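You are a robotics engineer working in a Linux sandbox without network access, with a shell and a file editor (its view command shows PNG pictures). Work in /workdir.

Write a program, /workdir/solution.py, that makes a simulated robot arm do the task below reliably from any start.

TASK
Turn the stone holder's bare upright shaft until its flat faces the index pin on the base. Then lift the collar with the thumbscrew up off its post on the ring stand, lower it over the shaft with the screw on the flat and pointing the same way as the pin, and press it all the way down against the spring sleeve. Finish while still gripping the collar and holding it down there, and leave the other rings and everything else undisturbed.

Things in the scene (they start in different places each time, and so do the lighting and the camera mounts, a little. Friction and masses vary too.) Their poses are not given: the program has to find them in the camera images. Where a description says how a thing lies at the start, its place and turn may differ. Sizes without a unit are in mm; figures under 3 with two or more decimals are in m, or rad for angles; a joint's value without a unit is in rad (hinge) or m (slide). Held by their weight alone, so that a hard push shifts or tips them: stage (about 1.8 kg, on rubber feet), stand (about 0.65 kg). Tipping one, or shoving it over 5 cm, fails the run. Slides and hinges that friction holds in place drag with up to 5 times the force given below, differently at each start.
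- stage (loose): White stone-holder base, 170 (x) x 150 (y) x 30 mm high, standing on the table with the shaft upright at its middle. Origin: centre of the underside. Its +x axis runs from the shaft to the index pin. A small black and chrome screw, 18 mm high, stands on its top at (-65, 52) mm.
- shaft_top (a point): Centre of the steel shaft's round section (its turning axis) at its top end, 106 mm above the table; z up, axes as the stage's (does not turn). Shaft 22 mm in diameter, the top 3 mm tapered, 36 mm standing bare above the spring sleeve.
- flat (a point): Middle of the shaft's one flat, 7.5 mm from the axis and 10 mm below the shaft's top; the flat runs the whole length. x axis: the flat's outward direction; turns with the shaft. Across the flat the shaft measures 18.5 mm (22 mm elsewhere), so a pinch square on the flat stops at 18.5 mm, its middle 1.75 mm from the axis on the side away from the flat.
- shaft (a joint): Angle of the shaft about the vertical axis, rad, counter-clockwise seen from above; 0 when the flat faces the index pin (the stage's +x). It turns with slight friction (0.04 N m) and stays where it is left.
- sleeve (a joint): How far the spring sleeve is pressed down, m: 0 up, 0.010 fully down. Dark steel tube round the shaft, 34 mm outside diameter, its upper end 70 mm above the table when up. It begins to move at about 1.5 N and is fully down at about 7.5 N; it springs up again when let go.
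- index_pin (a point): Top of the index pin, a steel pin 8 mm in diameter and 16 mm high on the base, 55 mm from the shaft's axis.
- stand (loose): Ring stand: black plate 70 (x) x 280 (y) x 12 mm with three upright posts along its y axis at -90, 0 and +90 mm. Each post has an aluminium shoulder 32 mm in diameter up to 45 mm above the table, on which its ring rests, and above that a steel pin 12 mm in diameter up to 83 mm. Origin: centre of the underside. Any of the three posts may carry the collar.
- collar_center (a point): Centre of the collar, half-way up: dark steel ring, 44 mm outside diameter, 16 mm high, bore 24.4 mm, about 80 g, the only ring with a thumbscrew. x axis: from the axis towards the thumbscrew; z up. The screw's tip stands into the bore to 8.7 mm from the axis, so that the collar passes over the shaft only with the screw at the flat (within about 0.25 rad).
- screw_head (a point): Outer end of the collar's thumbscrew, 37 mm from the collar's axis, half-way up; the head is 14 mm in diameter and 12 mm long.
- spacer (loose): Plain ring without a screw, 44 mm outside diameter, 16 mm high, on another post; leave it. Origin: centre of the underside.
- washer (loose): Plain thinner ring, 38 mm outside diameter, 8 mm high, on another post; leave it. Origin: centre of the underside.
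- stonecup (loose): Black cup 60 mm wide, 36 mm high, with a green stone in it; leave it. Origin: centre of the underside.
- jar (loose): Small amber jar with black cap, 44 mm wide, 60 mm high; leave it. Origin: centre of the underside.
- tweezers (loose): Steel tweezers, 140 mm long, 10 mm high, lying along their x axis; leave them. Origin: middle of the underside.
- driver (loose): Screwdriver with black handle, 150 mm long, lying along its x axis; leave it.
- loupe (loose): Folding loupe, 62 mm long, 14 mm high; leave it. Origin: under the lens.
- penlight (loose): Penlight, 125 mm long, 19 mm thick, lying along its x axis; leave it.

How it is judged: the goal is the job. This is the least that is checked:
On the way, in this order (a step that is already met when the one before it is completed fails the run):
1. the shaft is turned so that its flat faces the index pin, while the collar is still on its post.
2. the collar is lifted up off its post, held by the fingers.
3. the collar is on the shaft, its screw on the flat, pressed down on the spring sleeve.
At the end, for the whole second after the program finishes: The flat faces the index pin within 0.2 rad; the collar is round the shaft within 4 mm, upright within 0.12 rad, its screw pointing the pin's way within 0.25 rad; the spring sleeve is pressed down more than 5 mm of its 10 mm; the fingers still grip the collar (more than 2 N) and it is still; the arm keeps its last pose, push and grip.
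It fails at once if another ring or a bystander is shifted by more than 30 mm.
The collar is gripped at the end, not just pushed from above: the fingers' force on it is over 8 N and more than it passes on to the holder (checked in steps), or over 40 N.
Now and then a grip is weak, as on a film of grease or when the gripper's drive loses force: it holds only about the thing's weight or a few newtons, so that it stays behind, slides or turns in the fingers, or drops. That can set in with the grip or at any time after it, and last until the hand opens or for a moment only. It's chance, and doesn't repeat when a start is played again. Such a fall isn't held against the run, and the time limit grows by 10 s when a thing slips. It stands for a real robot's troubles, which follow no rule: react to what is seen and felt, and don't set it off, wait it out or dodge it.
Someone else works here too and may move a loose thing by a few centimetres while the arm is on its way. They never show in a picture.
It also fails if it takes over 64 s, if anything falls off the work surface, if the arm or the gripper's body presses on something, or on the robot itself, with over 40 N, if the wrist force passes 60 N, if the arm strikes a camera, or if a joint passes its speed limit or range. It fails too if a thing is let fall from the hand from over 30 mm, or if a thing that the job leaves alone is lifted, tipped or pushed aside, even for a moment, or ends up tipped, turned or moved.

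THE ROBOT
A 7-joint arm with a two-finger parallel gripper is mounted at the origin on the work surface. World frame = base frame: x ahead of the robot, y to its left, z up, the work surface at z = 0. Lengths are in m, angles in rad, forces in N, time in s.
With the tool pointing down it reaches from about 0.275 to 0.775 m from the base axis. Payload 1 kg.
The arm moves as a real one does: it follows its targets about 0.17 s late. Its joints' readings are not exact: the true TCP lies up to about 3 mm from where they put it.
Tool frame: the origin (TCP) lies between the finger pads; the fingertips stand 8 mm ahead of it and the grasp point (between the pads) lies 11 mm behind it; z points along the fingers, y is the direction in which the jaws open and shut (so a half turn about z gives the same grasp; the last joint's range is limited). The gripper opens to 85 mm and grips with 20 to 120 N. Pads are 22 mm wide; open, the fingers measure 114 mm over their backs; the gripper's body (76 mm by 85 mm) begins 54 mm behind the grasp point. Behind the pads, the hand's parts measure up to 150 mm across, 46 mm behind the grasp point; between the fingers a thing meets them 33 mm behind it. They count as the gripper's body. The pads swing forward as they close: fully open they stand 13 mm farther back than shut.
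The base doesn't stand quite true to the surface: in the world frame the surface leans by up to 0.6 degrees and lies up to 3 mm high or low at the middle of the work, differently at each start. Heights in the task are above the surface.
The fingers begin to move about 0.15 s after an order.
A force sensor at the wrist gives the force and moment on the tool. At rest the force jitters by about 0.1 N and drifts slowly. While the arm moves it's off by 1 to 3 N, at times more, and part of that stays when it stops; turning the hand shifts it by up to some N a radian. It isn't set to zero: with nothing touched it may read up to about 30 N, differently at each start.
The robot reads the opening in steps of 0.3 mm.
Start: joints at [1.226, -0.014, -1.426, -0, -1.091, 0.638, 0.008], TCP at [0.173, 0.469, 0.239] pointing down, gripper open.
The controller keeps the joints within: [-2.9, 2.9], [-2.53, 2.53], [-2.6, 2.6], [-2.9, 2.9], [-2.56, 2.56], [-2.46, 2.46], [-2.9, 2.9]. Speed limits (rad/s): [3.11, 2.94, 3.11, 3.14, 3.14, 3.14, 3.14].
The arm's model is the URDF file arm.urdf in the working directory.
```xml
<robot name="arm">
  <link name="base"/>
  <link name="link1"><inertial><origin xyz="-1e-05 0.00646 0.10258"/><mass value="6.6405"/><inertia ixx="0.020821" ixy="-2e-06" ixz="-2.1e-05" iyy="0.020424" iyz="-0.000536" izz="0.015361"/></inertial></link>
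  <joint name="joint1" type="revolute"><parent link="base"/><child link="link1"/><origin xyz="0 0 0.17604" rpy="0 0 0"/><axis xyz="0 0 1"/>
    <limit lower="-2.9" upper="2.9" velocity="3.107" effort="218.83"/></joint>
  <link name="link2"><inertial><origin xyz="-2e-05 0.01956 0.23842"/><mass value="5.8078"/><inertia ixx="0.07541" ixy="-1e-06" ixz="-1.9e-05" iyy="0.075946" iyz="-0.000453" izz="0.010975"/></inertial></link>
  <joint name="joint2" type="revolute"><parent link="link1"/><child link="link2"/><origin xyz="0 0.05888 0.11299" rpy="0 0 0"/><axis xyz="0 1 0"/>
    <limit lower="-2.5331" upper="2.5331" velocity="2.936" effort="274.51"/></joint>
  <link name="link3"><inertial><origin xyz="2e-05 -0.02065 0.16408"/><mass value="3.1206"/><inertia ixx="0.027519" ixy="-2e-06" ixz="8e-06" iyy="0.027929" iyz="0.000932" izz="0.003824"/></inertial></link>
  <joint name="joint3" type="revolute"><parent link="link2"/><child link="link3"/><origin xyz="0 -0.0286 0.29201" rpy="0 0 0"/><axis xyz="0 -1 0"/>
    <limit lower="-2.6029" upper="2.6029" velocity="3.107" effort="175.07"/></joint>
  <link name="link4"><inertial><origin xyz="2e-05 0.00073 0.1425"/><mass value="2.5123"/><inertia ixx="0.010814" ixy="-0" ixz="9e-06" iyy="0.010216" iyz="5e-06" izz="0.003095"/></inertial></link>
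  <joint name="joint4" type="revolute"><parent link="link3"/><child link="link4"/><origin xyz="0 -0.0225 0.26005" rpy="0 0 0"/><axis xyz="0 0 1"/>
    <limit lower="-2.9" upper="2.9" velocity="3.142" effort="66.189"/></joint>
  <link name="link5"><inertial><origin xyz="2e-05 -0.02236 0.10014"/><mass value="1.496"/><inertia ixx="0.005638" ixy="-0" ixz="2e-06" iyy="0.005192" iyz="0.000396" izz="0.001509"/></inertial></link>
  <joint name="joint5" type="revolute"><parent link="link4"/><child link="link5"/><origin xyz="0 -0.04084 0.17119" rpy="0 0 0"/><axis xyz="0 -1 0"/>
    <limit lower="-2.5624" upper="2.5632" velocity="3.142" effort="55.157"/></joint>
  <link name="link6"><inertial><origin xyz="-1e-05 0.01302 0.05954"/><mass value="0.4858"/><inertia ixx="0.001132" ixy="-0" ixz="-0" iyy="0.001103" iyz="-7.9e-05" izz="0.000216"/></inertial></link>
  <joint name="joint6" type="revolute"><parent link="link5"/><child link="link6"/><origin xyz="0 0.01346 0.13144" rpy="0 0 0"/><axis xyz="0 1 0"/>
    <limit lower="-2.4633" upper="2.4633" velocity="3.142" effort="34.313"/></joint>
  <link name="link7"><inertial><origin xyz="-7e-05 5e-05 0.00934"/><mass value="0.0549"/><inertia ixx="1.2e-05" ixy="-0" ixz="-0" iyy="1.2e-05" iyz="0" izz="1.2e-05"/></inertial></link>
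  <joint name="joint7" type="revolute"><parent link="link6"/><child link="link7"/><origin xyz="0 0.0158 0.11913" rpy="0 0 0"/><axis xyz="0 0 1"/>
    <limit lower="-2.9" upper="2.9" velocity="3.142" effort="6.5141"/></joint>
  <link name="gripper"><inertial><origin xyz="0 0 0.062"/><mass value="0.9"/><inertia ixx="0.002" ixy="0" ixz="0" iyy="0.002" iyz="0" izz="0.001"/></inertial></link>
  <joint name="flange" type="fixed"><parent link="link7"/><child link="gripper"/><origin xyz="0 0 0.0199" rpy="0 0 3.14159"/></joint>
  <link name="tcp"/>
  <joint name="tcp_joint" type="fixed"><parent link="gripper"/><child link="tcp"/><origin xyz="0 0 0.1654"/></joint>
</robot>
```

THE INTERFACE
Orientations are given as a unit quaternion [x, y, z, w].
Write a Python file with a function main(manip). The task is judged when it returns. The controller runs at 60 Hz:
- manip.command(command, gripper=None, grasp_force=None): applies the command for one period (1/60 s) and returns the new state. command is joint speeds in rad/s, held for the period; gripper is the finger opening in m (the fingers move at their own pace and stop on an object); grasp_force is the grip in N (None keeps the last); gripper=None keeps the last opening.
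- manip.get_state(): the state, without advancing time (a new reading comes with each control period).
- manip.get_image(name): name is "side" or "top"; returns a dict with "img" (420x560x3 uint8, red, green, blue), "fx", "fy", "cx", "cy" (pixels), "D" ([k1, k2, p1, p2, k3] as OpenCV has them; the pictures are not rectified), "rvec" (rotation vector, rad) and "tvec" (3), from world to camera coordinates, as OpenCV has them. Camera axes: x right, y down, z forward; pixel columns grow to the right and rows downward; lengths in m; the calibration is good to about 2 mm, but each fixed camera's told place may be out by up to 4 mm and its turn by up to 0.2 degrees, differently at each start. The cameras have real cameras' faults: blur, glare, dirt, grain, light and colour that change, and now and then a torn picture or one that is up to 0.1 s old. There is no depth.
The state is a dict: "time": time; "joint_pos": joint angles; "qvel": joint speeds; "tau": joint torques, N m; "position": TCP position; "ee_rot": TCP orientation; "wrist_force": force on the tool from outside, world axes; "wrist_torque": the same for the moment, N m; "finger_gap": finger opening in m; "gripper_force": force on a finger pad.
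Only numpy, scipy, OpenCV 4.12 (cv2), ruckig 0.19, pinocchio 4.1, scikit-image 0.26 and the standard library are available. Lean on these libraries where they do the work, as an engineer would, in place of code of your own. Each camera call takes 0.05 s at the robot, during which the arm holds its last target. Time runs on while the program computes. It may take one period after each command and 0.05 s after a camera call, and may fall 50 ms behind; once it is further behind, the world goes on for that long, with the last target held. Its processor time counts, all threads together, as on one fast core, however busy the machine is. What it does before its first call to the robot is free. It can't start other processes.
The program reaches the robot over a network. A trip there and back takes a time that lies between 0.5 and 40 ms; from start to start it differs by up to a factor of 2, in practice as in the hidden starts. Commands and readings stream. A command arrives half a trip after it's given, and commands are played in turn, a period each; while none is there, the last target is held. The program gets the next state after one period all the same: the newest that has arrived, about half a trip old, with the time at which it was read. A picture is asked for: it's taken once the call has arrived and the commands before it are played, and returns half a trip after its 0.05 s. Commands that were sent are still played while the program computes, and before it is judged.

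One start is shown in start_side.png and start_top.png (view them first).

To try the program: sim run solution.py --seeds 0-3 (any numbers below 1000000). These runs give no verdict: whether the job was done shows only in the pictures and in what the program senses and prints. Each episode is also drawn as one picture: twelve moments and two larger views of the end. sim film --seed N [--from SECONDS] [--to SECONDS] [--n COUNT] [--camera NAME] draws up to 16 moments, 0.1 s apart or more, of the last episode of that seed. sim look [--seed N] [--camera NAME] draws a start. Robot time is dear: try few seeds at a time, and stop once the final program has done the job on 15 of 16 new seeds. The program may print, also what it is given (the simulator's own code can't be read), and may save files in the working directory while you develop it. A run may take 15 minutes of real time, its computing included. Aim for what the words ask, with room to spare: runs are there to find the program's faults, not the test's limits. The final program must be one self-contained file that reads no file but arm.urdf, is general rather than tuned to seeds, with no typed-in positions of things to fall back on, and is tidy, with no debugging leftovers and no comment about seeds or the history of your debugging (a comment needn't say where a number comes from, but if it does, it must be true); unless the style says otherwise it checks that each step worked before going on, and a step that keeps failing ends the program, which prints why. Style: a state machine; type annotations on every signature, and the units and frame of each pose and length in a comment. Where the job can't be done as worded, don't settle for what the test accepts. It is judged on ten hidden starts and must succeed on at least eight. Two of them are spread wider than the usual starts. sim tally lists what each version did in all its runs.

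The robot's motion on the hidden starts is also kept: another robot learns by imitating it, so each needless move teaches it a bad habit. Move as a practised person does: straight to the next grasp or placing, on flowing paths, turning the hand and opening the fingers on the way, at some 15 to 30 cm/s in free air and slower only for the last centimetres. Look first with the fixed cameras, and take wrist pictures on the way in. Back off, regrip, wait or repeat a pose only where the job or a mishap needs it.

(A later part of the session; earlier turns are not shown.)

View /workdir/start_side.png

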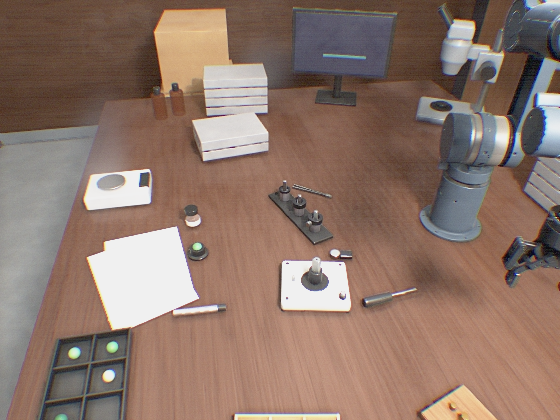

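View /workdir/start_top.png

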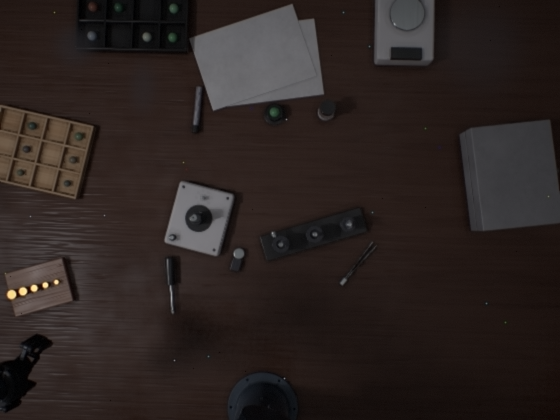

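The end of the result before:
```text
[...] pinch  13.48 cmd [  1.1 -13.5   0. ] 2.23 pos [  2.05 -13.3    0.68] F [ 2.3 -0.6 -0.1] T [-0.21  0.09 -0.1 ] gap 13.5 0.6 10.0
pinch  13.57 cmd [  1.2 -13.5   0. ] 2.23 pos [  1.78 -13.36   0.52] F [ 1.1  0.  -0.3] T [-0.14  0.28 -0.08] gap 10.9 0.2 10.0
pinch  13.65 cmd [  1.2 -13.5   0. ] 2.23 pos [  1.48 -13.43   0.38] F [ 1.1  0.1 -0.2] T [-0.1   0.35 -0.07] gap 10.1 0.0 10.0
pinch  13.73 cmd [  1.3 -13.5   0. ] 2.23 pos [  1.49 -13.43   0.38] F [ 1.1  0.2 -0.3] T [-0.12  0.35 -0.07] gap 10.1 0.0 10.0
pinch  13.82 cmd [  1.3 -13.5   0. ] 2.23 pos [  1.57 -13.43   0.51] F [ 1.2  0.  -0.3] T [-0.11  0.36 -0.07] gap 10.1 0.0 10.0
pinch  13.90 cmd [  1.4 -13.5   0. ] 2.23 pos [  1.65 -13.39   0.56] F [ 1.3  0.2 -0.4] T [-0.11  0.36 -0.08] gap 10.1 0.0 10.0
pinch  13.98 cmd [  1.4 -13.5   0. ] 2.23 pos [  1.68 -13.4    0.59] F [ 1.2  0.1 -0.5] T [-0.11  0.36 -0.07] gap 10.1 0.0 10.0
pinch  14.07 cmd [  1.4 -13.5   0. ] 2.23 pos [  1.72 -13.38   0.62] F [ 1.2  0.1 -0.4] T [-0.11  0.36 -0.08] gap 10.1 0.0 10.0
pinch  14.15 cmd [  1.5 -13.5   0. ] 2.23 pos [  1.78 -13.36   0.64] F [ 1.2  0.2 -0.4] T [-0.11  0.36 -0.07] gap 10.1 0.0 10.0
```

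```bash
cd /workdir; cp data/exp.pkl data/exp_moved.pkl; cat > dev/v3.py <<'E'
from common import *
_,P=pickle.load(open('data/exp.pkl','rb'))
sheet([p[0]['img'][...,::-1] for p in P],2)
print(P[0][1]['joint_pos'])
E
python dev/v3.py
```

View /workdir/z.png

```text
[ 0.2442  0.1095 -1.5022  0.     -0.9954  0.5308  1.6153]
```

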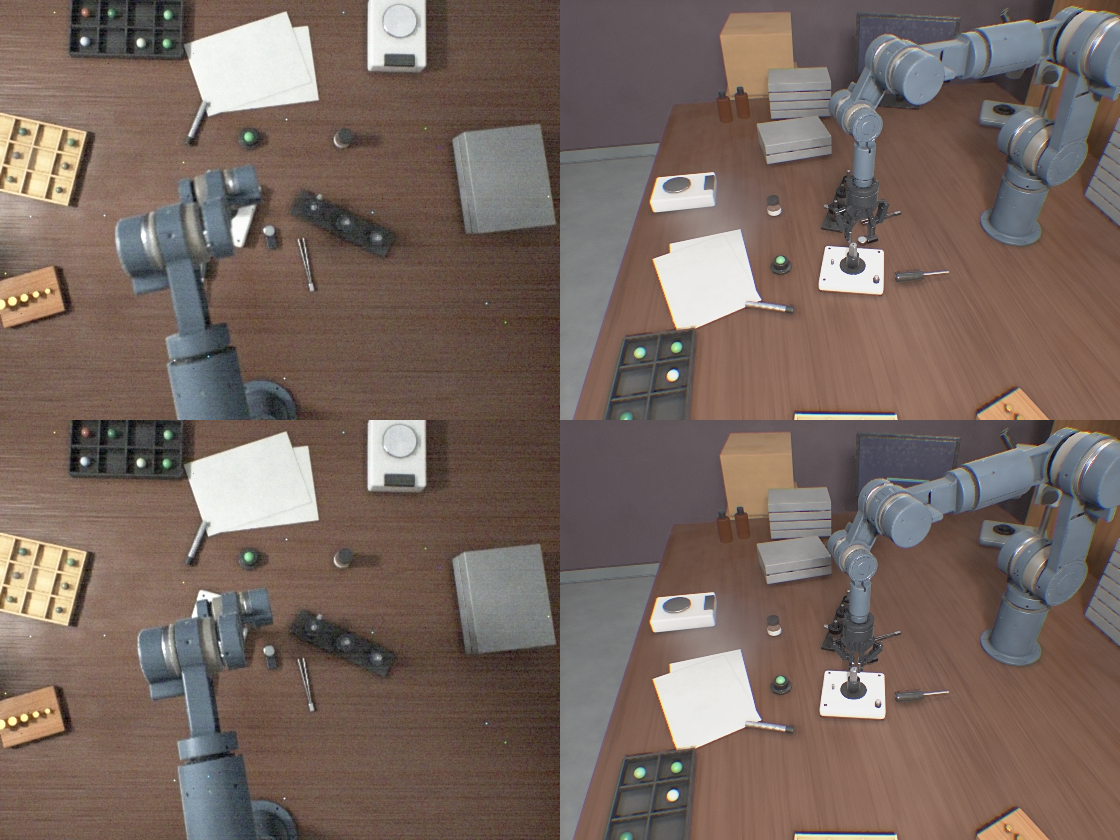

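```bash
cd /workdir; cat >> dev/vis.py <<'E'


def track_body(before: View, now: View, body: list[Face], was: Array, expected: Array) -> tuple[Array, float]:
    """Planar pose of a body that had the pose `was` in an earlier view from the same camera, and how
    much of the picture's contrast it explains."""
    patch, reach = Patch(before, extent(placed(body, was)), 3), 45
    (left, top), (rows, columns) = patch.corner, patch.shape
    padded = cv2.copyMakeBorder(now.image, reach, reach, reach, reach, cv2.BORDER_REPLICATE)
    score = cv2.matchTemplate(padded[top:top + rows + 2 * reach, left:left + columns + 2 * reach],
                              before.image[top:top + rows, left:left + columns], cv2.TM_CCOEFF_NORMED)
    pixels = before.project(level(was[:2] + 0.02 * np.array([[0, 0], [1, 0], [0, 1]]), STAGE_Z))
    shift = np.linalg.solve((pixels[1:] - pixels[0]).T / 0.02, np.array(cv2.minMaxLoc(score)[3]) - reach)
    return fit_body([now], body, was + [*shift, 0])
E
cat > dev/exp_main.py <<'E'
import pickle
def mkview(fr):
    f=fr[0];img=np.median([x['img'] for x in fr[:3]],0)
    return View(img.astype(np.float32),np.array([[f['fx'],0,f['cx']],[0,f['fy'],f['cy']],[0,0,1.]]),np.array(f['D'],float),np.array(f['rvec'],float),np.array(f['tvec'],float),np.ones(img.shape[:2],np.uint8))
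def main(manip):
    A=Arm(manip)
    T,S=[mkview([manip.get_image(c) for _ in range(3)]) for c in ('top','side')]
    a,_=fit_body([T],STAGE,pin_side(T,search_stage(T)));a2,_=fit_body([S],STAGE,a);f=.85
    c=a[:2]+(a2-a)[:2]*[.45,.25];print(a,a2,f)
    A.gap=.05;A.tag='go';y=f+np.pi/2;p=c-.00175*heading(f)
    A.move(np.r_[p,.14,y]);pics=[(manip.get_image(k),A.state) for k in ('top','side')]
    a3,e=track_body(S,mkview([pics[1][0]]),STAGE,a2,a2);print(a3-a2,e);p+=(a3-a2)[:2]
    A.gap=.036;A.move(np.r_[p,.088,y],.12);A.hold(.3);A.zero+=A.wrench
    def comply(n,dg=0,dy=0):
        for i in range(n):
            F=A.wrench[:3];v=np.clip(F*[.0007,.0007,.0004],-.01,.01);A.gap=max(A.gap-dg/60,.01)
            A.step(A.pose+np.r_[v,dy]/60)
    A.tag='close';comply(70,.025)
    A.tag='g60';A.grip=60.;comply(30)
    A.tag='turn';comply(80,0,wrap(a[2]-f)*.75);comply(40)
    pics+=[(manip.get_image(k),A.state) for k in ('top','side')]
    for d in (.3,-.55,1.3):
        A.tag='go';A.gap=.03;A.hold(.3);A.move(A.pose+[0,0,0,d]);A.grip=20.;A.tag='pinch';comply(55,.03);A.grip=60.;A.tag='p60';comply(30)
    pickle.dump((A.log,pics),open('data/exp.pkl','wb'))
E
(cat dev/vis.py; tail -n +2 dev/arm.py; cat dev/exp_main.py) > dev/exp.py; sim run dev/exp.py --seeds 2; python dev/pl.py | grep -v ^go
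```

```text
seed 2: ran (16.33 s, 0.18 s of it while the program computed)
  peaks (forces smoothed over 0.04 s; joint_speed as a share of its limit): {'wrist_N': 21.41, 'joint_speed': 0.55}; upsets: ['stage was moved 19 mm at 2.0 s']
  printed:
    [ 0.52368295  0.11413779 -0.28748626] [ 0.52588339  0.11737783 -0.28134328] 0.85
    [ 0.0164152  -0.00913203 -0.00097107] 0.8435428634947799
seed 2 drawn, picture: /workdir/pics/film_8_2.png
1 run
close   3.47 cmd [0. 0. 0.] 2.42 pos [0.57 0.27 1.15] F [ 0.  -0.1 -0. ] T [ 0.01 -0.01 -0.01] gap 36.0 0.0 35.6
close   3.55 cmd [ 0. -0.  0.] 2.42 pos [0.72 0.28 1.2 ] F [ 0.2 -0.2  0.1] T [-0.   -0.01 -0.01] gap 36.0 0.0 33.5
close   3.63 cmd [ 0. -0.  0.] 2.42 pos [0.8  0.27 1.18] F [ 0.1 -0.1  0.1] T [ 0. -0. -0.] gap 35.8 0.0 31.4
close   3.72 cmd [ 0. -0.  0.] 2.42 pos [0.82 0.3  1.2 ] F [ 0.  -0.2  0.1] T [ 0.01 -0.01 -0.  ] gap 33.9 0.0 29.3
close   3.80 cmd [ 0. -0.  0.] 2.42 pos [0.81 0.26 1.19] F [-0.6 -1.2  1.4] T [-0.23  0.18  0.  ] gap 31.8 0.9 27.2
close   3.88 cmd [-0.3 -0.3  0.2] 2.42 pos [ 0.4  -0.25  1.11] F [-9.8 -7.6 12.4] T [-1.48  1.88  0.01] gap 29.7 6.0 25.2
close   3.97 cmd [-0.9 -0.8  0.7] 2.42 pos [-0.19 -1.    0.96] F [-11.1  -9.2  14.4] T [-1.76  2.16  0.03] gap 27.8 7.0 23.1
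close   4.05 cmd [-1.5 -1.4  1.1] 2.42 pos [-0.79 -1.82  0.65] F [-10.6 -11.   15.1] T [-2.02  2.16  0.04] gap 25.7 7.6 21.0
close   4.13 cmd [-2.1 -2.   1.7] 2.42 pos [-1.46 -2.59  0.1 ] F [-10.2 -11.7  15.7] T [-2.16  1.99  0.06] gap 23.6 7.7 18.9
close   4.22 cmd [-2.7 -2.7  2.2] 2.42 pos [-2.25 -3.39 -0.68] F [ -8.7 -11.6  14.5] T [-2.17  1.67  0.08] gap 21.5 7.2 16.8
close   4.30 cmd [-3.2 -3.4  2.6] 2.42 pos [-3.01 -4.13 -1.01] F [ -7.6 -12.   14. ] T [-2.19  1.52  0.09] gap 19.3 7.1 14.8
close   4.38 cmd [-3.6 -4.   3. ] 2.42 pos [-3.35 -4.62 -0.79] F [-3.5 -4.6  4.4] T [-0.83  0.66 -0.02] gap 18.3 19.3 12.7
close   4.47 cmd [-3.8 -4.1  3.1] 2.42 pos [-3.35 -4.72 -0.73] F [-2.7 -0.9  2.8] T [-0.22  0.54 -0.06] gap 18.3 19.3 10.6
close   4.55 cmd [-3.9 -4.1  3.1] 2.42 pos [-3.38 -4.76 -0.58] F [-1.   0.9 -6.3] T [ 0.1   0.2  -0.08] gap 18.3 19.5 10.0
g60     4.63 cmd [-3.9 -4.1  2.8] 2.42 pos [-3.48 -4.79 -0.49] F [  1.5   1.  -15.7] T [ 0.05 -0.29 -0.08] gap 18.0 19.8 10.0
g60     4.72 cmd [-3.8 -4.1  2.3] 2.42 pos [-4.3  -5.   -0.18] F [  0.3  -0.1 -17.3] T [-0.06 -0.03  0.07] gap 17.0 58.8 10.0
g60     4.80 cmd [-3.8 -4.1  1.7] 2.42 pos [-4.68 -4.82  0.21] F [ -0.1   0.3 -18.3] T [-0.05  0.06 -0.03] gap 17.0 59.5 10.0
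g60     4.88 cmd [-3.8 -4.   1.1] 2.42 pos [-4.54 -4.48  0.7 ] F [  0.7   0.1 -17.9] T [-0.06 -0.11 -0.03] gap 17.0 59.4 10.0
g60     4.97 cmd [-3.8 -4.   0.5] 2.42 pos [-4.46 -4.46  0.98] F [  0.2   0.1 -18. ] T [-0.04 -0.04 -0.  ] gap 17.0 59.3 10.0
g60     5.05 cmd [-3.8 -4.  -0.1] 2.42 pos [-4.4  -4.47  0.98] F [ -0.2  -0.  -18.2] T [-0.1  0.  -0. ] gap 17.0 59.3 10.0
turn    5.13 cmd [-3.8 -4.  -0.7] 2.41 pos [-3.99 -4.27  1.01] F [  0.3  -0.1 -18.2] T [-0.05 -0.11 -0.01] gap 17.0 59.2 10.0
turn    5.22 cmd [-3.8 -4.  -1.3] 2.34 pos [-3.83 -4.08  0.96] F [ -0.    0.1 -18.4] T [-0.01 -0.02  0.03] gap 17.0 59.0 10.0
turn    5.30 cmd [-3.7 -4.  -1.9] 2.26 pos [-3.88 -4.07  0.73] F [ -0.1   0.3 -18.5] T [-0.07 -0.06 -0.  ] gap 17.0 59.3 10.0
turn    5.38 cmd [-3.7 -4.  -2.5] 2.19 pos [-4.03 -4.12  0.32] F [ -0.3   0.6 -18.7] T [-0.03 -0.02  0.  ] gap 17.0 59.2 10.0
turn    5.47 cmd [-3.8 -4.  -3.2] 2.12 pos [-4.12 -4.16  0.01] F [ -0.1  -0.5 -17.7] T [-0.14  0.06  0.03] gap 17.0 59.2 10.0
turn    5.55 cmd [-3.8 -4.  -3.7] 2.05 pos [-3.96 -4.12 -0.21] F [ -0.3  -0.6 -16.2] T [-0.27  0.14  0.06] gap 17.0 59.1 10.0
turn    5.63 cmd [-3.8 -4.  -4.2] 1.98 pos [-3.7  -4.05 -0.35] F [  0.4  -0.4 -14.3] T [-0.26  0.18  0.11] gap 17.0 59.1 10.0
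turn    5.72 cmd [-3.8 -4.  -4.7] 1.91 pos [-3.35 -3.99 -0.39] F [  0.7  -1.1 -11.1] T [-0.3   0.37  0.14] gap 17.0 59.3 10.0
turn    5.80 cmd [-3.8 -4.1 -5. ] 1.84 pos [-3.55 -3.99 -0.47] F [-4.6 -0.6 -5.9] T [-0.22  1.32  0.17] gap 17.0 59.9 10.0
turn    5.88 cmd [-4.2 -4.1 -5.1] 1.77 pos [-3.65 -4.01 -0.51] F [-6.8 -1.5 -1. ] T [-0.15  1.8   0.18] gap 17.0 60.4 10.0
turn    5.97 cmd [-4.6 -4.2 -5.1] 1.7 pos [-3.74 -4.02 -0.53] F [-9.7  0.4  4.3] T [0.01 2.22 0.19] gap 17.0 61.1 10.0
turn    6.05 cmd [-5.2 -4.2 -4.8] 1.62 pos [-3.99 -3.97 -0.67] F [-13.8  -0.9  13.8] T [-0.09  2.99  0.21] gap 17.0 62.1 10.0
turn    6.13 cmd [-6.  -4.3 -4.3] 1.55 pos [-4.3  -3.94 -0.68] F [-13.8  -0.9  14.4] T [0.06 3.11 0.21] gap 17.0 62.4 10.0
turn    6.22 cmd [-6.8 -4.3 -3.9] 1.48 pos [-4.76 -3.87 -0.62] F [-9.7  0.5  9.8] T [0.32 2.42 0.19] gap 17.0 61.8 10.0
turn    6.30 cmd [-7.2 -4.2 -3.7] 1.41 pos [-5.22 -3.82 -0.59] F [-5.   1.8  3.7] T [0.61 1.67 0.16] gap 17.0 61.1 10.0
turn    6.38 cmd [-7.5 -4.1 -3.6] 1.34 pos [-5.59 -3.71 -0.57] F [-5.4  3.3  1.4] T [0.82 1.61 0.17] gap 17.0 60.9 10.0
turn    6.47 cmd [-7.8 -3.9 -3.5] 1.28 pos [-5.9  -3.58 -0.53] F [-5.   4.6  1. ] T [1.05 1.63 0.18] gap 17.0 60.8 10.0
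turn    6.55 cmd [-8.1 -3.6 -3.5] 1.28 pos [-6.22 -3.4  -0.55] F [-4.3  4.9 -0. ] T [1.26 1.59 0.17] gap 17.0 60.7 10.0
turn    6.63 cmd [-8.3 -3.3 -3.5] 1.28 pos [-6.32 -3.37 -0.55] F [-4.5  4.  -0.8] T [1.16 1.47 0.18] gap 17.0 60.7 10.0
turn    6.72 cmd [-8.6 -3.1 -3.6] 1.28 pos [-6.37 -3.39 -0.54] F [-3.1  4.  -1.6] T [1.1  1.41 0.16] gap 17.0 60.7 10.0
turn    6.80 cmd [-8.7 -2.8 -3.6] 1.28 pos [-6.41 -3.37 -0.51] F [-2.7  4.9 -1.4] T [1.29 1.35 0.17] gap 17.0 60.7 10.0
turn    6.88 cmd [-8.9 -2.5 -3.7] 1.28 pos [-6.44 -3.38 -0.52] F [-2.7  5.3 -1.1] T [1.38 1.32 0.18] gap 17.0 60.7 10.0
turn    6.97 cmd [-9.  -2.3 -3.7] 1.28 pos [-6.42 -3.4  -0.54] F [-2.3  4.  -1.3] T [1.15 1.24 0.17] gap 17.0 60.8 10.0
turn    7.05 cmd [-9.2 -2.1 -3.7] 1.28 pos [-6.46 -3.31 -0.55] F [-1.7  0.7 -0.2] T [0.55 1.12 0.15] gap 17.0 61.0 10.0
pinch   8.21 cmd [-9.2 -2.2 -3.7] 1.58 pos [-7.63 -1.3  -1.92] F [-0.1 -0.6 -0.3] T [ 0.16  0.05 -0.03] gap 29.9 0.0 28.5
pinch   8.29 cmd [-9.2 -2.2 -3.7] 1.58 pos [-7.6  -1.25 -1.9 ] F [-0.1 -0.4 -0.2] T [ 0.16  0.05 -0.03] gap 29.9 0.0 26.0
pinch   8.38 cmd [-9.2 -2.2 -3.7] 1.58 pos [-7.63 -1.26 -1.96] F [ 0.  -0.5 -0.3] T [ 0.15  0.04 -0.02] gap 28.9 0.0 23.5
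pinch   8.46 cmd [-9.1 -2.3 -3.7] 1.58 pos [-7.24 -1.4  -1.87] F [7.8 1.3 1. ] T [ 0.52 -1.24 -0.05] gap 26.5 3.6 21.0
pinch   8.54 cmd [-8.6 -2.2 -3.6] 1.58 pos [-6.33 -1.43 -1.78] F [10.   0.9  3.4] T [ 0.44 -1.7  -0.08] gap 24.1 4.7 18.5
pinch   8.62 cmd [-8.  -2.2 -3.5] 1.58 pos [-6.11 -1.57 -1.69] F [10.6  0.2  5.9] T [ 0.37 -1.88 -0.08] gap 21.5 5.2 16.0
pinch   8.71 cmd [-7.4 -2.1 -3.2] 1.58 pos [-5.95 -1.59 -1.66] F [ 7.8  0.2 11. ] T [ 0.38 -1.32 -0.15] gap 19.9 19.9 13.5
pinch   8.79 cmd [-7.  -2.1 -2.9] 1.58 pos [-5.92 -1.61 -1.62] F [ 7.7  0.2 11. ] T [ 0.39 -1.31 -0.15] gap 19.9 20.0 11.0
pinch   8.88 cmd [-6.6 -2.1 -2.6] 1.58 pos [-5.86 -1.59 -1.55] F [ 5.6 -0.3  3.2] T [ 0.25 -0.89 -0.15] gap 19.9 19.5 10.0
pinch   8.96 cmd [-6.2 -2.1 -2.5] 1.58 pos [-5.88 -1.55 -1.6 ] F [ 5.3 -0.2  3.8] T [ 0.26 -0.88 -0.14] gap 19.9 19.6 10.0
pinch   9.04 cmd [-5.9 -2.2 -2.4] 1.58 pos [-5.88 -1.58 -1.57] F [ 4.9 -0.4  2.9] T [ 0.25 -0.81 -0.14] gap 19.9 19.5 10.0
p60     9.12 cmd [-5.7 -2.2 -2.2] 1.58 pos [-5.93 -1.58 -1.43] F [ 4.2 -0.7  5.2] T [ 0.23 -0.75 -0.2 ] gap 18.6 58.8 10.0
p60     9.21 cmd [-5.4 -2.2 -2.1] 1.58 pos [-5.89 -1.56 -1.4 ] F [ 4.1 -0.6  4.1] T [ 0.25 -0.8  -0.19] gap 18.6 59.0 10.0
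p60     9.29 cmd [-5.2 -2.3 -2. ] 1.58 pos [-5.9  -1.56 -1.4 ] F [ 3.1 -0.8  3.6] T [ 0.23 -0.68 -0.2 ] gap 18.6 59.0 10.0
p60     9.38 cmd [-5.  -2.3 -1.9] 1.58 pos [-5.87 -1.58 -1.41] F [ 1.8 -1.   5. ] T [ 0.2  -0.52 -0.2 ] gap 18.6 59.2 10.0
p60     9.46 cmd [-4.9 -2.4 -1.7] 1.58 pos [-5.83 -1.58 -1.44] F [ 0.9 -1.1  5.7] T [ 0.17 -0.38 -0.2 ] gap 18.6 59.3 10.0
p60     9.54 cmd [-4.9 -2.4 -1.5] 1.58 pos [-5.82 -1.56 -1.41] F [ 0.5 -1.3  4.9] T [ 0.16 -0.36 -0.19] gap 18.6 59.3 10.0
pinch  10.71 cmd [-4.9 -2.5 -1.5] 1.03 pos [-5.03 -2.38 -1.14] F [ 0.5 -0.2 -0.1] T [ 0.25  0.02 -0.02] gap 29.9 0.0 27.5
pinch  10.79 cmd [-4.9 -2.5 -1.5] 1.03 pos [-5.03 -2.4  -1.14] F [-0.  -0.9 -0.1] T [ 0.24  0.01 -0.03] gap 29.9 0.0 25.0
pinch  10.88 cmd [-4.9 -2.6 -1.5] 1.03 pos [-4.96 -2.38 -1.07] F [-0.2 -0.9 -0.1] T [ 0.25  0.   -0.03] gap 27.8 0.0 22.5
pinch  10.96 cmd [-4.9 -2.6 -1.5] 1.03 pos [-4.96 -2.34 -1.13] F [ 0.1 -1.1 -0.1] T [ 0.26  0.04 -0.02] gap 25.4 0.1 20.0
pinch  11.04 cmd [-5.2 -2.4 -1.4] 1.03 pos [-5.49 -2.36 -1.07] F [-7.4  7.3  6.8] T [ 1.83  1.39 -0.05] gap 23.1 5.1 17.5
pinch  11.12 cmd [-5.7 -2.  -1.1] 1.03 pos [-5.78 -2.47 -1.07] F [-9.5  7.2 10.6] T [ 1.82  1.79 -0.03] gap 20.4 6.0 15.0
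pinch  11.21 cmd [-6.2 -1.6 -0.7] 1.03 pos [-5.91 -2.45 -1.05] F [-9.5  6.3 15.2] T [1.72 1.87 0.06] gap 18.8 20.0 12.5
pinch  11.29 cmd [-6.8 -1.3 -0.2] 1.03 pos [-5.87 -2.43 -1.  ] F [-9.6  6.4 15. ] T [1.7  1.88 0.07] gap 18.8 20.1 10.0
pinch  11.38 cmd [-7.4 -0.9  0.3] 1.03 pos [-5.9  -2.44 -1.02] F [-9.7  6.2 14.9] T [1.69 1.89 0.08] gap 18.8 20.2 10.0
pinch  11.46 cmd [-7.9 -0.5  0.8] 1.03 pos [-5.98 -2.46 -1.04] F [-8.1  6.6 14.2] T [1.73 1.59 0.09] gap 18.8 20.2 10.0
pinch  11.54 cmd [-8.3 -0.1  1.1] 1.03 pos [-6.   -2.45 -0.84] F [-4.8  5.8  0.4] T [1.59 0.96 0.09] gap 18.8 19.5 10.0
p60    11.62 cmd [-8.5  0.1  1.1] 1.03 pos [-6.04 -2.33 -0.61] F [-2.1  1.9 -7.3] T [0.83 0.52 0.14] gap 17.5 58.7 10.0
p60    11.71 cmd [-8.6  0.2  0.8] 1.03 pos [-6.14 -2.18 -0.55] F [  0.7  -2.3 -11.1] T [ 0.08 -0.    0.12] gap 17.5 58.7 10.0
p60    11.79 cmd [-8.5  0.   0.4] 1.03 pos [-6.54 -1.93 -0.53] F [  1.5  -1.5 -13.9] T [ 0.25 -0.1   0.05] gap 17.5 58.8 10.0
p60    11.88 cmd [-8.4 -0.  -0.1] 1.03 pos [-7.67 -1.44 -0.48] F [  0.9  -1.3 -15.4] T [ 0.29 -0.03 -0.05] gap 17.5 58.8 10.0
p60    11.96 cmd [-8.4 -0.1 -0.6] 1.03 pos [-8.25 -0.97 -0.44] F [  0.5  -1.3 -15.7] T [ 0.25  0.01 -0.03] gap 17.5 58.9 10.0
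p60    12.04 cmd [-8.4 -0.2 -1.1] 1.03 pos [-8.33 -0.68 -0.39] F [  0.3  -1.7 -16. ] T [ 0.21  0.07 -0.02] gap 17.5 59.1 10.0
pinch  13.62 cmd [-8.4 -0.2 -1.1] 2.33 pos [-7.44 -0.15  0.82] F [ 0.1 -0.6  0.1] T [ 0.02  0.02 -0.01] gap 29.9 0.0 29.0
pinch  13.71 cmd [-8.4 -0.2 -1.1] 2.33 pos [-7.47 -0.18  0.78] F [-0.1 -0.2 -0.3] T [ 0.03  0.01 -0.01] gap 29.9 0.0 26.5
pinch  13.79 cmd [-8.4 -0.2 -1.2] 2.33 pos [-7.42 -0.15  0.84] F [ 0.2 -0.3 -0.4] T [ 0.01  0.01 -0.01] gap 29.4 0.0 24.0
pinch  13.88 cmd [-8.3 -0.3 -1.2] 2.33 pos [-7.47 -0.15  0.8 ] F [ 0.2 -0.1 -0.4] T [ 0.02  0.01 -0.01] gap 27.0 0.0 21.5
pinch  13.96 cmd [-8.3 -0.2 -1.2] 2.33 pos [-6.97  0.01  0.87] F [1.6 6.7 2. ] T [ 1.24 -0.29  0.04] gap 24.4 2.8 19.0
pinch  14.04 cmd [-8.2  0.3 -1.1] 2.33 pos [-6.2   0.56  0.95] F [3.2 8.2 2.9] T [ 1.55 -0.62  0.05] gap 22.0 4.0 16.5
pinch  14.12 cmd [-8.1  0.7 -0.9] 2.33 pos [-6.07  0.77  0.98] F [2.3 4.5 6. ] T [ 0.87 -0.42  0.03] gap 21.2 19.7 14.0
pinch  14.21 cmd [-7.9  0.9 -0.7] 2.33 pos [-6.06  0.78  1.01] F [2.8 2.4 6.2] T [ 0.48 -0.51  0.02] gap 21.2 19.7 11.5
pinch  14.29 cmd [-7.7  1.  -0.5] 2.33 pos [-6.05  0.88  1.  ] F [3.3 0.5 6. ] T [ 0.11 -0.59  0.01] gap 21.2 19.7 10.0
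pinch  14.38 cmd [-7.5  1.  -0.3] 2.33 pos [-6.08  0.9   0.99] F [ 3.5 -0.5  6.1] T [-0.05 -0.62  0.01] gap 21.2 19.6 10.0
pinch  14.46 cmd [-7.3  1.  -0.1] 2.33 pos [-6.1   0.87  0.99] F [ 3.5 -0.4  6.2] T [-0.08 -0.63  0.02] gap 21.2 19.6 10.0
p60    14.54 cmd [-7.1  1.   0.1] 2.33 pos [-6.06  0.89  1.05] F [ 1.9 -0.6 18.6] T [-0.1  -0.46  0.03] gap 19.9 57.7 10.0
p60    14.62 cmd [-7.1  0.9  0.5] 2.33 pos [-5.95  0.92  1.22] F [ 0.2 -1.   6.3] T [-0.2   0.    0.02] gap 19.9 59.6 10.0
p60    14.71 cmd [-7.   0.9  0.7] 2.33 pos [-6.03  0.92  1.14] F [ 0.9 -0.8  6.1] T [-0.17 -0.12  0.02] gap 19.9 59.6 10.0
p60    14.79 cmd [-7.   0.8  0.9] 2.33 pos [-6.01  0.91  1.21] F [ 1.3 -0.8  1.8] T [-0.14 -0.24  0.03] gap 19.9 59.0 10.0
p60    14.88 cmd [-6.8  0.8  0.8] 2.33 pos [-6.09  0.89  1.32] F [ 3.9 -0.3 -7.5] T [-0.04 -0.68  0.02] gap 19.9 58.8 10.0
p60    14.96 cmd [-6.6  0.8  0.5] 2.33 pos [-6.12  0.9   1.35] F [ 4.4  0.2 -7.3] T [ 0.1  -0.85  0.02] gap 19.9 59.1 10.0
```

```bash
cd /workdir; cat > dev/t4.py <<'E'
from common import *
from vis import *
from scipy.optimize import minimize
if not os.path.exists('data/ends.pkl'):
    d=pickle.load(open(f'data/s2.pkl','rb'));E=[]
    for s in list(range(6))+list(range(10,58)):
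        T=mkview(View,pickle.load(open(f'data/s{s}.pkl','rb'))['top']) if s<6 else mkview(View,d['top'],cv2.imread(f'looks/top_{s}.png')[...,::-1])
        a,ea=fit_body([T],STAGE,pin_side(T,search_stage(T)));E.append((s,T,a))
    pickle.dump(E,open('data/ends.pkl','wb'))
E=pickle.load(open('data/ends.pkl','rb'))
ANG=np.arange(48)*2*np.pi/48
def errs(view,stage,rt=8.5,ft=7.5,blur=1.9,dot=1.6,gam=1.,kap=12.,R=12.5,ro=11.,reg=.01,rad=1.0):
    grey=(view.image.mean(2)/255)**gam
    cell=.00025;P=view.plan(grey,stage[:2]-80*cell,SHAFT_Z,cell,(161,161))
    face=cv2.GaussianBlur(P,(0,0),10)
    D=(cv2.morphologyEx(P,cv2.MORPH_BLACKHAT,cv2.getStructuringElement(cv2.MORPH_ELLIPSE,(37,37))))
    D=cv2.GaussianBlur(D,(0,0),5)[66:95,66:95]
    c=stage[:2]+(np.array(cv2.minMaxLoc(D)[3])-14)*cell
    px=view.project(level(c+.001*np.array([[0,0],[1,0],[0,1]]),SHAFT_Z))
    G=np.round(px[0]).astype(int)+np.mgrid[-7:8,-7:8].reshape(2,-1).T
    xy=(G-px[0])@np.linalg.inv(px[1:]-px[0]);k=np.hypot(*xy.T)<R;xy=xy[k];I=grey[G[k,1],G[k,0]].astype(float)
    g=np.mgrid[-17:17.1:.7,-17:17.1:.7].reshape(2,-1).T.astype(np.float32)
    B=np.exp(-((g[:,None]-xy)**2).sum(2)/2/blur**2).astype(np.float32);B/=B.sum(0)
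    soft=lambda d:np.clip(.5+d/.7,0,1)
    r=np.hypot(*g.T);u=g/np.maximum(r,1e-3)[:,None];al=heading(ANG).T@g.T
    lean=(view.eye[:2]-c)/(view.eye[2]-SHAFT_Z)
    top=soft(np.minimum(rt-r,ft-al));body=soft(np.minimum(ro-r,7.5-al));tap=body-top
    wall=np.max([soft(np.minimum(ro-np.hypot(*(g-lean*h).T),7.5-heading(ANG).T@(g-lean*h).T)) for h in (0,12,24,35)],0)-body
    white=soft(np.hypot(*(g-lean*69).T)-33)*(1-body)
    th=xy[np.argmax(I*(np.hypot(*xy.T)>6))];th=np.arctan2(th[1],th[0])
    F=[np.ones_like(top),top,tap,tap*u[:,0],tap*u[:,1],wall,white,soft(dot-r)+0*top]
    A=np.stack([f@B for f in F],2)
    best=np.full(len(ANG),np.inf)
    for dth in (-.3,-.15,0,.15,.3):
        gl=(tap*np.exp(kap*(u@heading(th+dth)-1)))@B
        A2=np.dstack([A,gl,np.broadcast_to(xy/R*.05,(len(ANG),)+xy.shape)])
        n=A2.shape[2];Pm=np.eye(n)*reg*.1;Pm[0,0]=Pm[1,1]=0
        for j,w,s in ((2,.5,reg*10),(5,.15,reg*10)):
            v=np.zeros(n);v[j]=1;v[1]=-w;Pm+=s*np.outer(v,v)
        Pm[3,3]+=reg*5;Pm[4,4]+=reg*5
        b=A2.transpose(0,2,1)@I;co=np.linalg.solve(A2.transpose(0,2,1)@A2+Pm,b[...,None])[...,0]
        best=np.minimum(best,I@I-(co*b).sum(1))
    return best/(I.var()*len(I)),c
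if __name__=='__main__':
  for gam in (1.,2.2):
    def f(p): return np.mean([np.log(errs(T,a,*p[:4],gam,p[4])[0].min()) for s,T,a in E[::3]])
    r=minimize(f,[8.5,7.,1.9,1.6,12],method='Nelder-Mead',options=dict(maxfev=90));print(gam,r.x,r.fun);p=r.x
    out=[];ims=[]
    for s,T,a in E:
        e,c=errs(T,a,*p[:4],gam,p[4]);f_=ANG[e.argmin()]
        out.append(f'{s}:{wrap(f_-a[2]):.2f}({e[abs(wrap(ANG-f_))>.9].min()/e.min():.1f})')
        ims.append(crop(T,placed(shaft_faces(FLAT_OFFSET),np.r_[c,f_]),8,8,9,ctr=[*a[:2],.106],only=['taper','centre hole']))
    print(' '.join(out));sheet(ims,9,f'z{int(gam)}.png')
E
export OMP_NUM_THREADS=1 OPENBLAS_NUM_THREADS=1; time python dev/t4.py
```

View /workdir/z1.png

```text
1.0 [8.6044 5.9006 1.7107 2.1324 6.4736] -3.239395051470701
0:1.13(2.9) 1:0.60(2.6) 2:-0.89(1.3) 3:1.30(3.5) 4:1.35(2.0) 5:0.68(1.6) 10:1.17(2.4) 11:0.44(2.2) 12:0.60(1.5) 13:0.53(4.0) 14:1.06(3.6) 15:0.84(3.3) 16:0.99(1.5) 17:0.35(1.7) 18:-0.36(1.3) 19:0.81(2.2) 20:0.89(3.5) 21:1.17(2.6) 22:1.18(1.7) 23:1.06(4.7) 24:1.05(5.4) 25:0.57(1.5) 26:1.16(2.7) 27:1.30(1.1) 28:0.58(1.3) 29:0.77(1.8) 30:1.07(4.3) 31:1.07(2.3) 32:1.13(4.6) 33:1.22(6.6) 34:1.16(2.1) 35:0.74(3.7) 36:1.11(3.6) 37:0.62(1.7) 38:1.22(6.1) 39:1.03(3.0) 40:1.07(1.7) 41:1.20(3.0) 42:0.66(1.7) 43:0.94(1.3) 44:0.92(2.1) 45:1.07(2.8) 46:1.32(1.8) 47:1.54(2.4) 48:1.05(1.6) 49:-0.25(1.1) 50:0.57(2.6) 51:1.37(1.4) 52:0.98(1.5) 53:0.86(3.1) 54:0.44(1.8) 55:0.83(3.2) 56:2.94(1.6) 57:0.88(2.8)
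2.2 [ 8.0606  5.6076  1.5992  2.0803 12.1144] -3.1051106465960063
0:1.00(2.7) 1:0.87(1.5) 2:-1.02(1.3) 3:1.30(3.3) 4:1.35(2.6) 5:0.68(1.6) 10:0.91(2.2) 11:0.44(2.2) 12:0.60(1.7) 13:0.53(3.8) 14:1.06(3.7) 15:0.84(3.4) 16:0.99(1.4) 17:0.35(1.2) 18:-0.36(1.3) 19:0.81(1.8) 20:0.89(3.9) 21:1.04(2.0) 22:1.04(2.6) 23:1.06(4.5) 24:0.92(3.4) 25:0.71(1.5) 26:1.16(2.9) 27:1.30(1.2) 28:1.63(1.2) 29:0.77(1.8) 30:0.94(3.0) 31:1.07(2.1) 32:1.13(3.8) 33:1.09(5.8) 34:1.16(1.8) 35:0.61(3.8) 36:1.11(2.9) 37:0.75(1.4) 38:1.22(4.5) 39:1.03(2.4) 40:1.07(1.3) 41:1.20(2.5) 42:0.79(2.2) 43:0.81(1.3) 44:0.92(3.0) 45:1.07(2.6) 46:1.32(1.7) 47:1.54(1.6) 48:1.05(2.1) 49:0.93(1.1) 50:0.57(2.4) 51:1.37(1.3) 52:0.98(2.0) 53:0.86(3.0) 54:0.44(2.3) 55:0.70(6.0) 56:2.94(1.4) 57:0.88(2.7)

real	1m15.029s
user	1m13.820s
sys	0m0.702s
```

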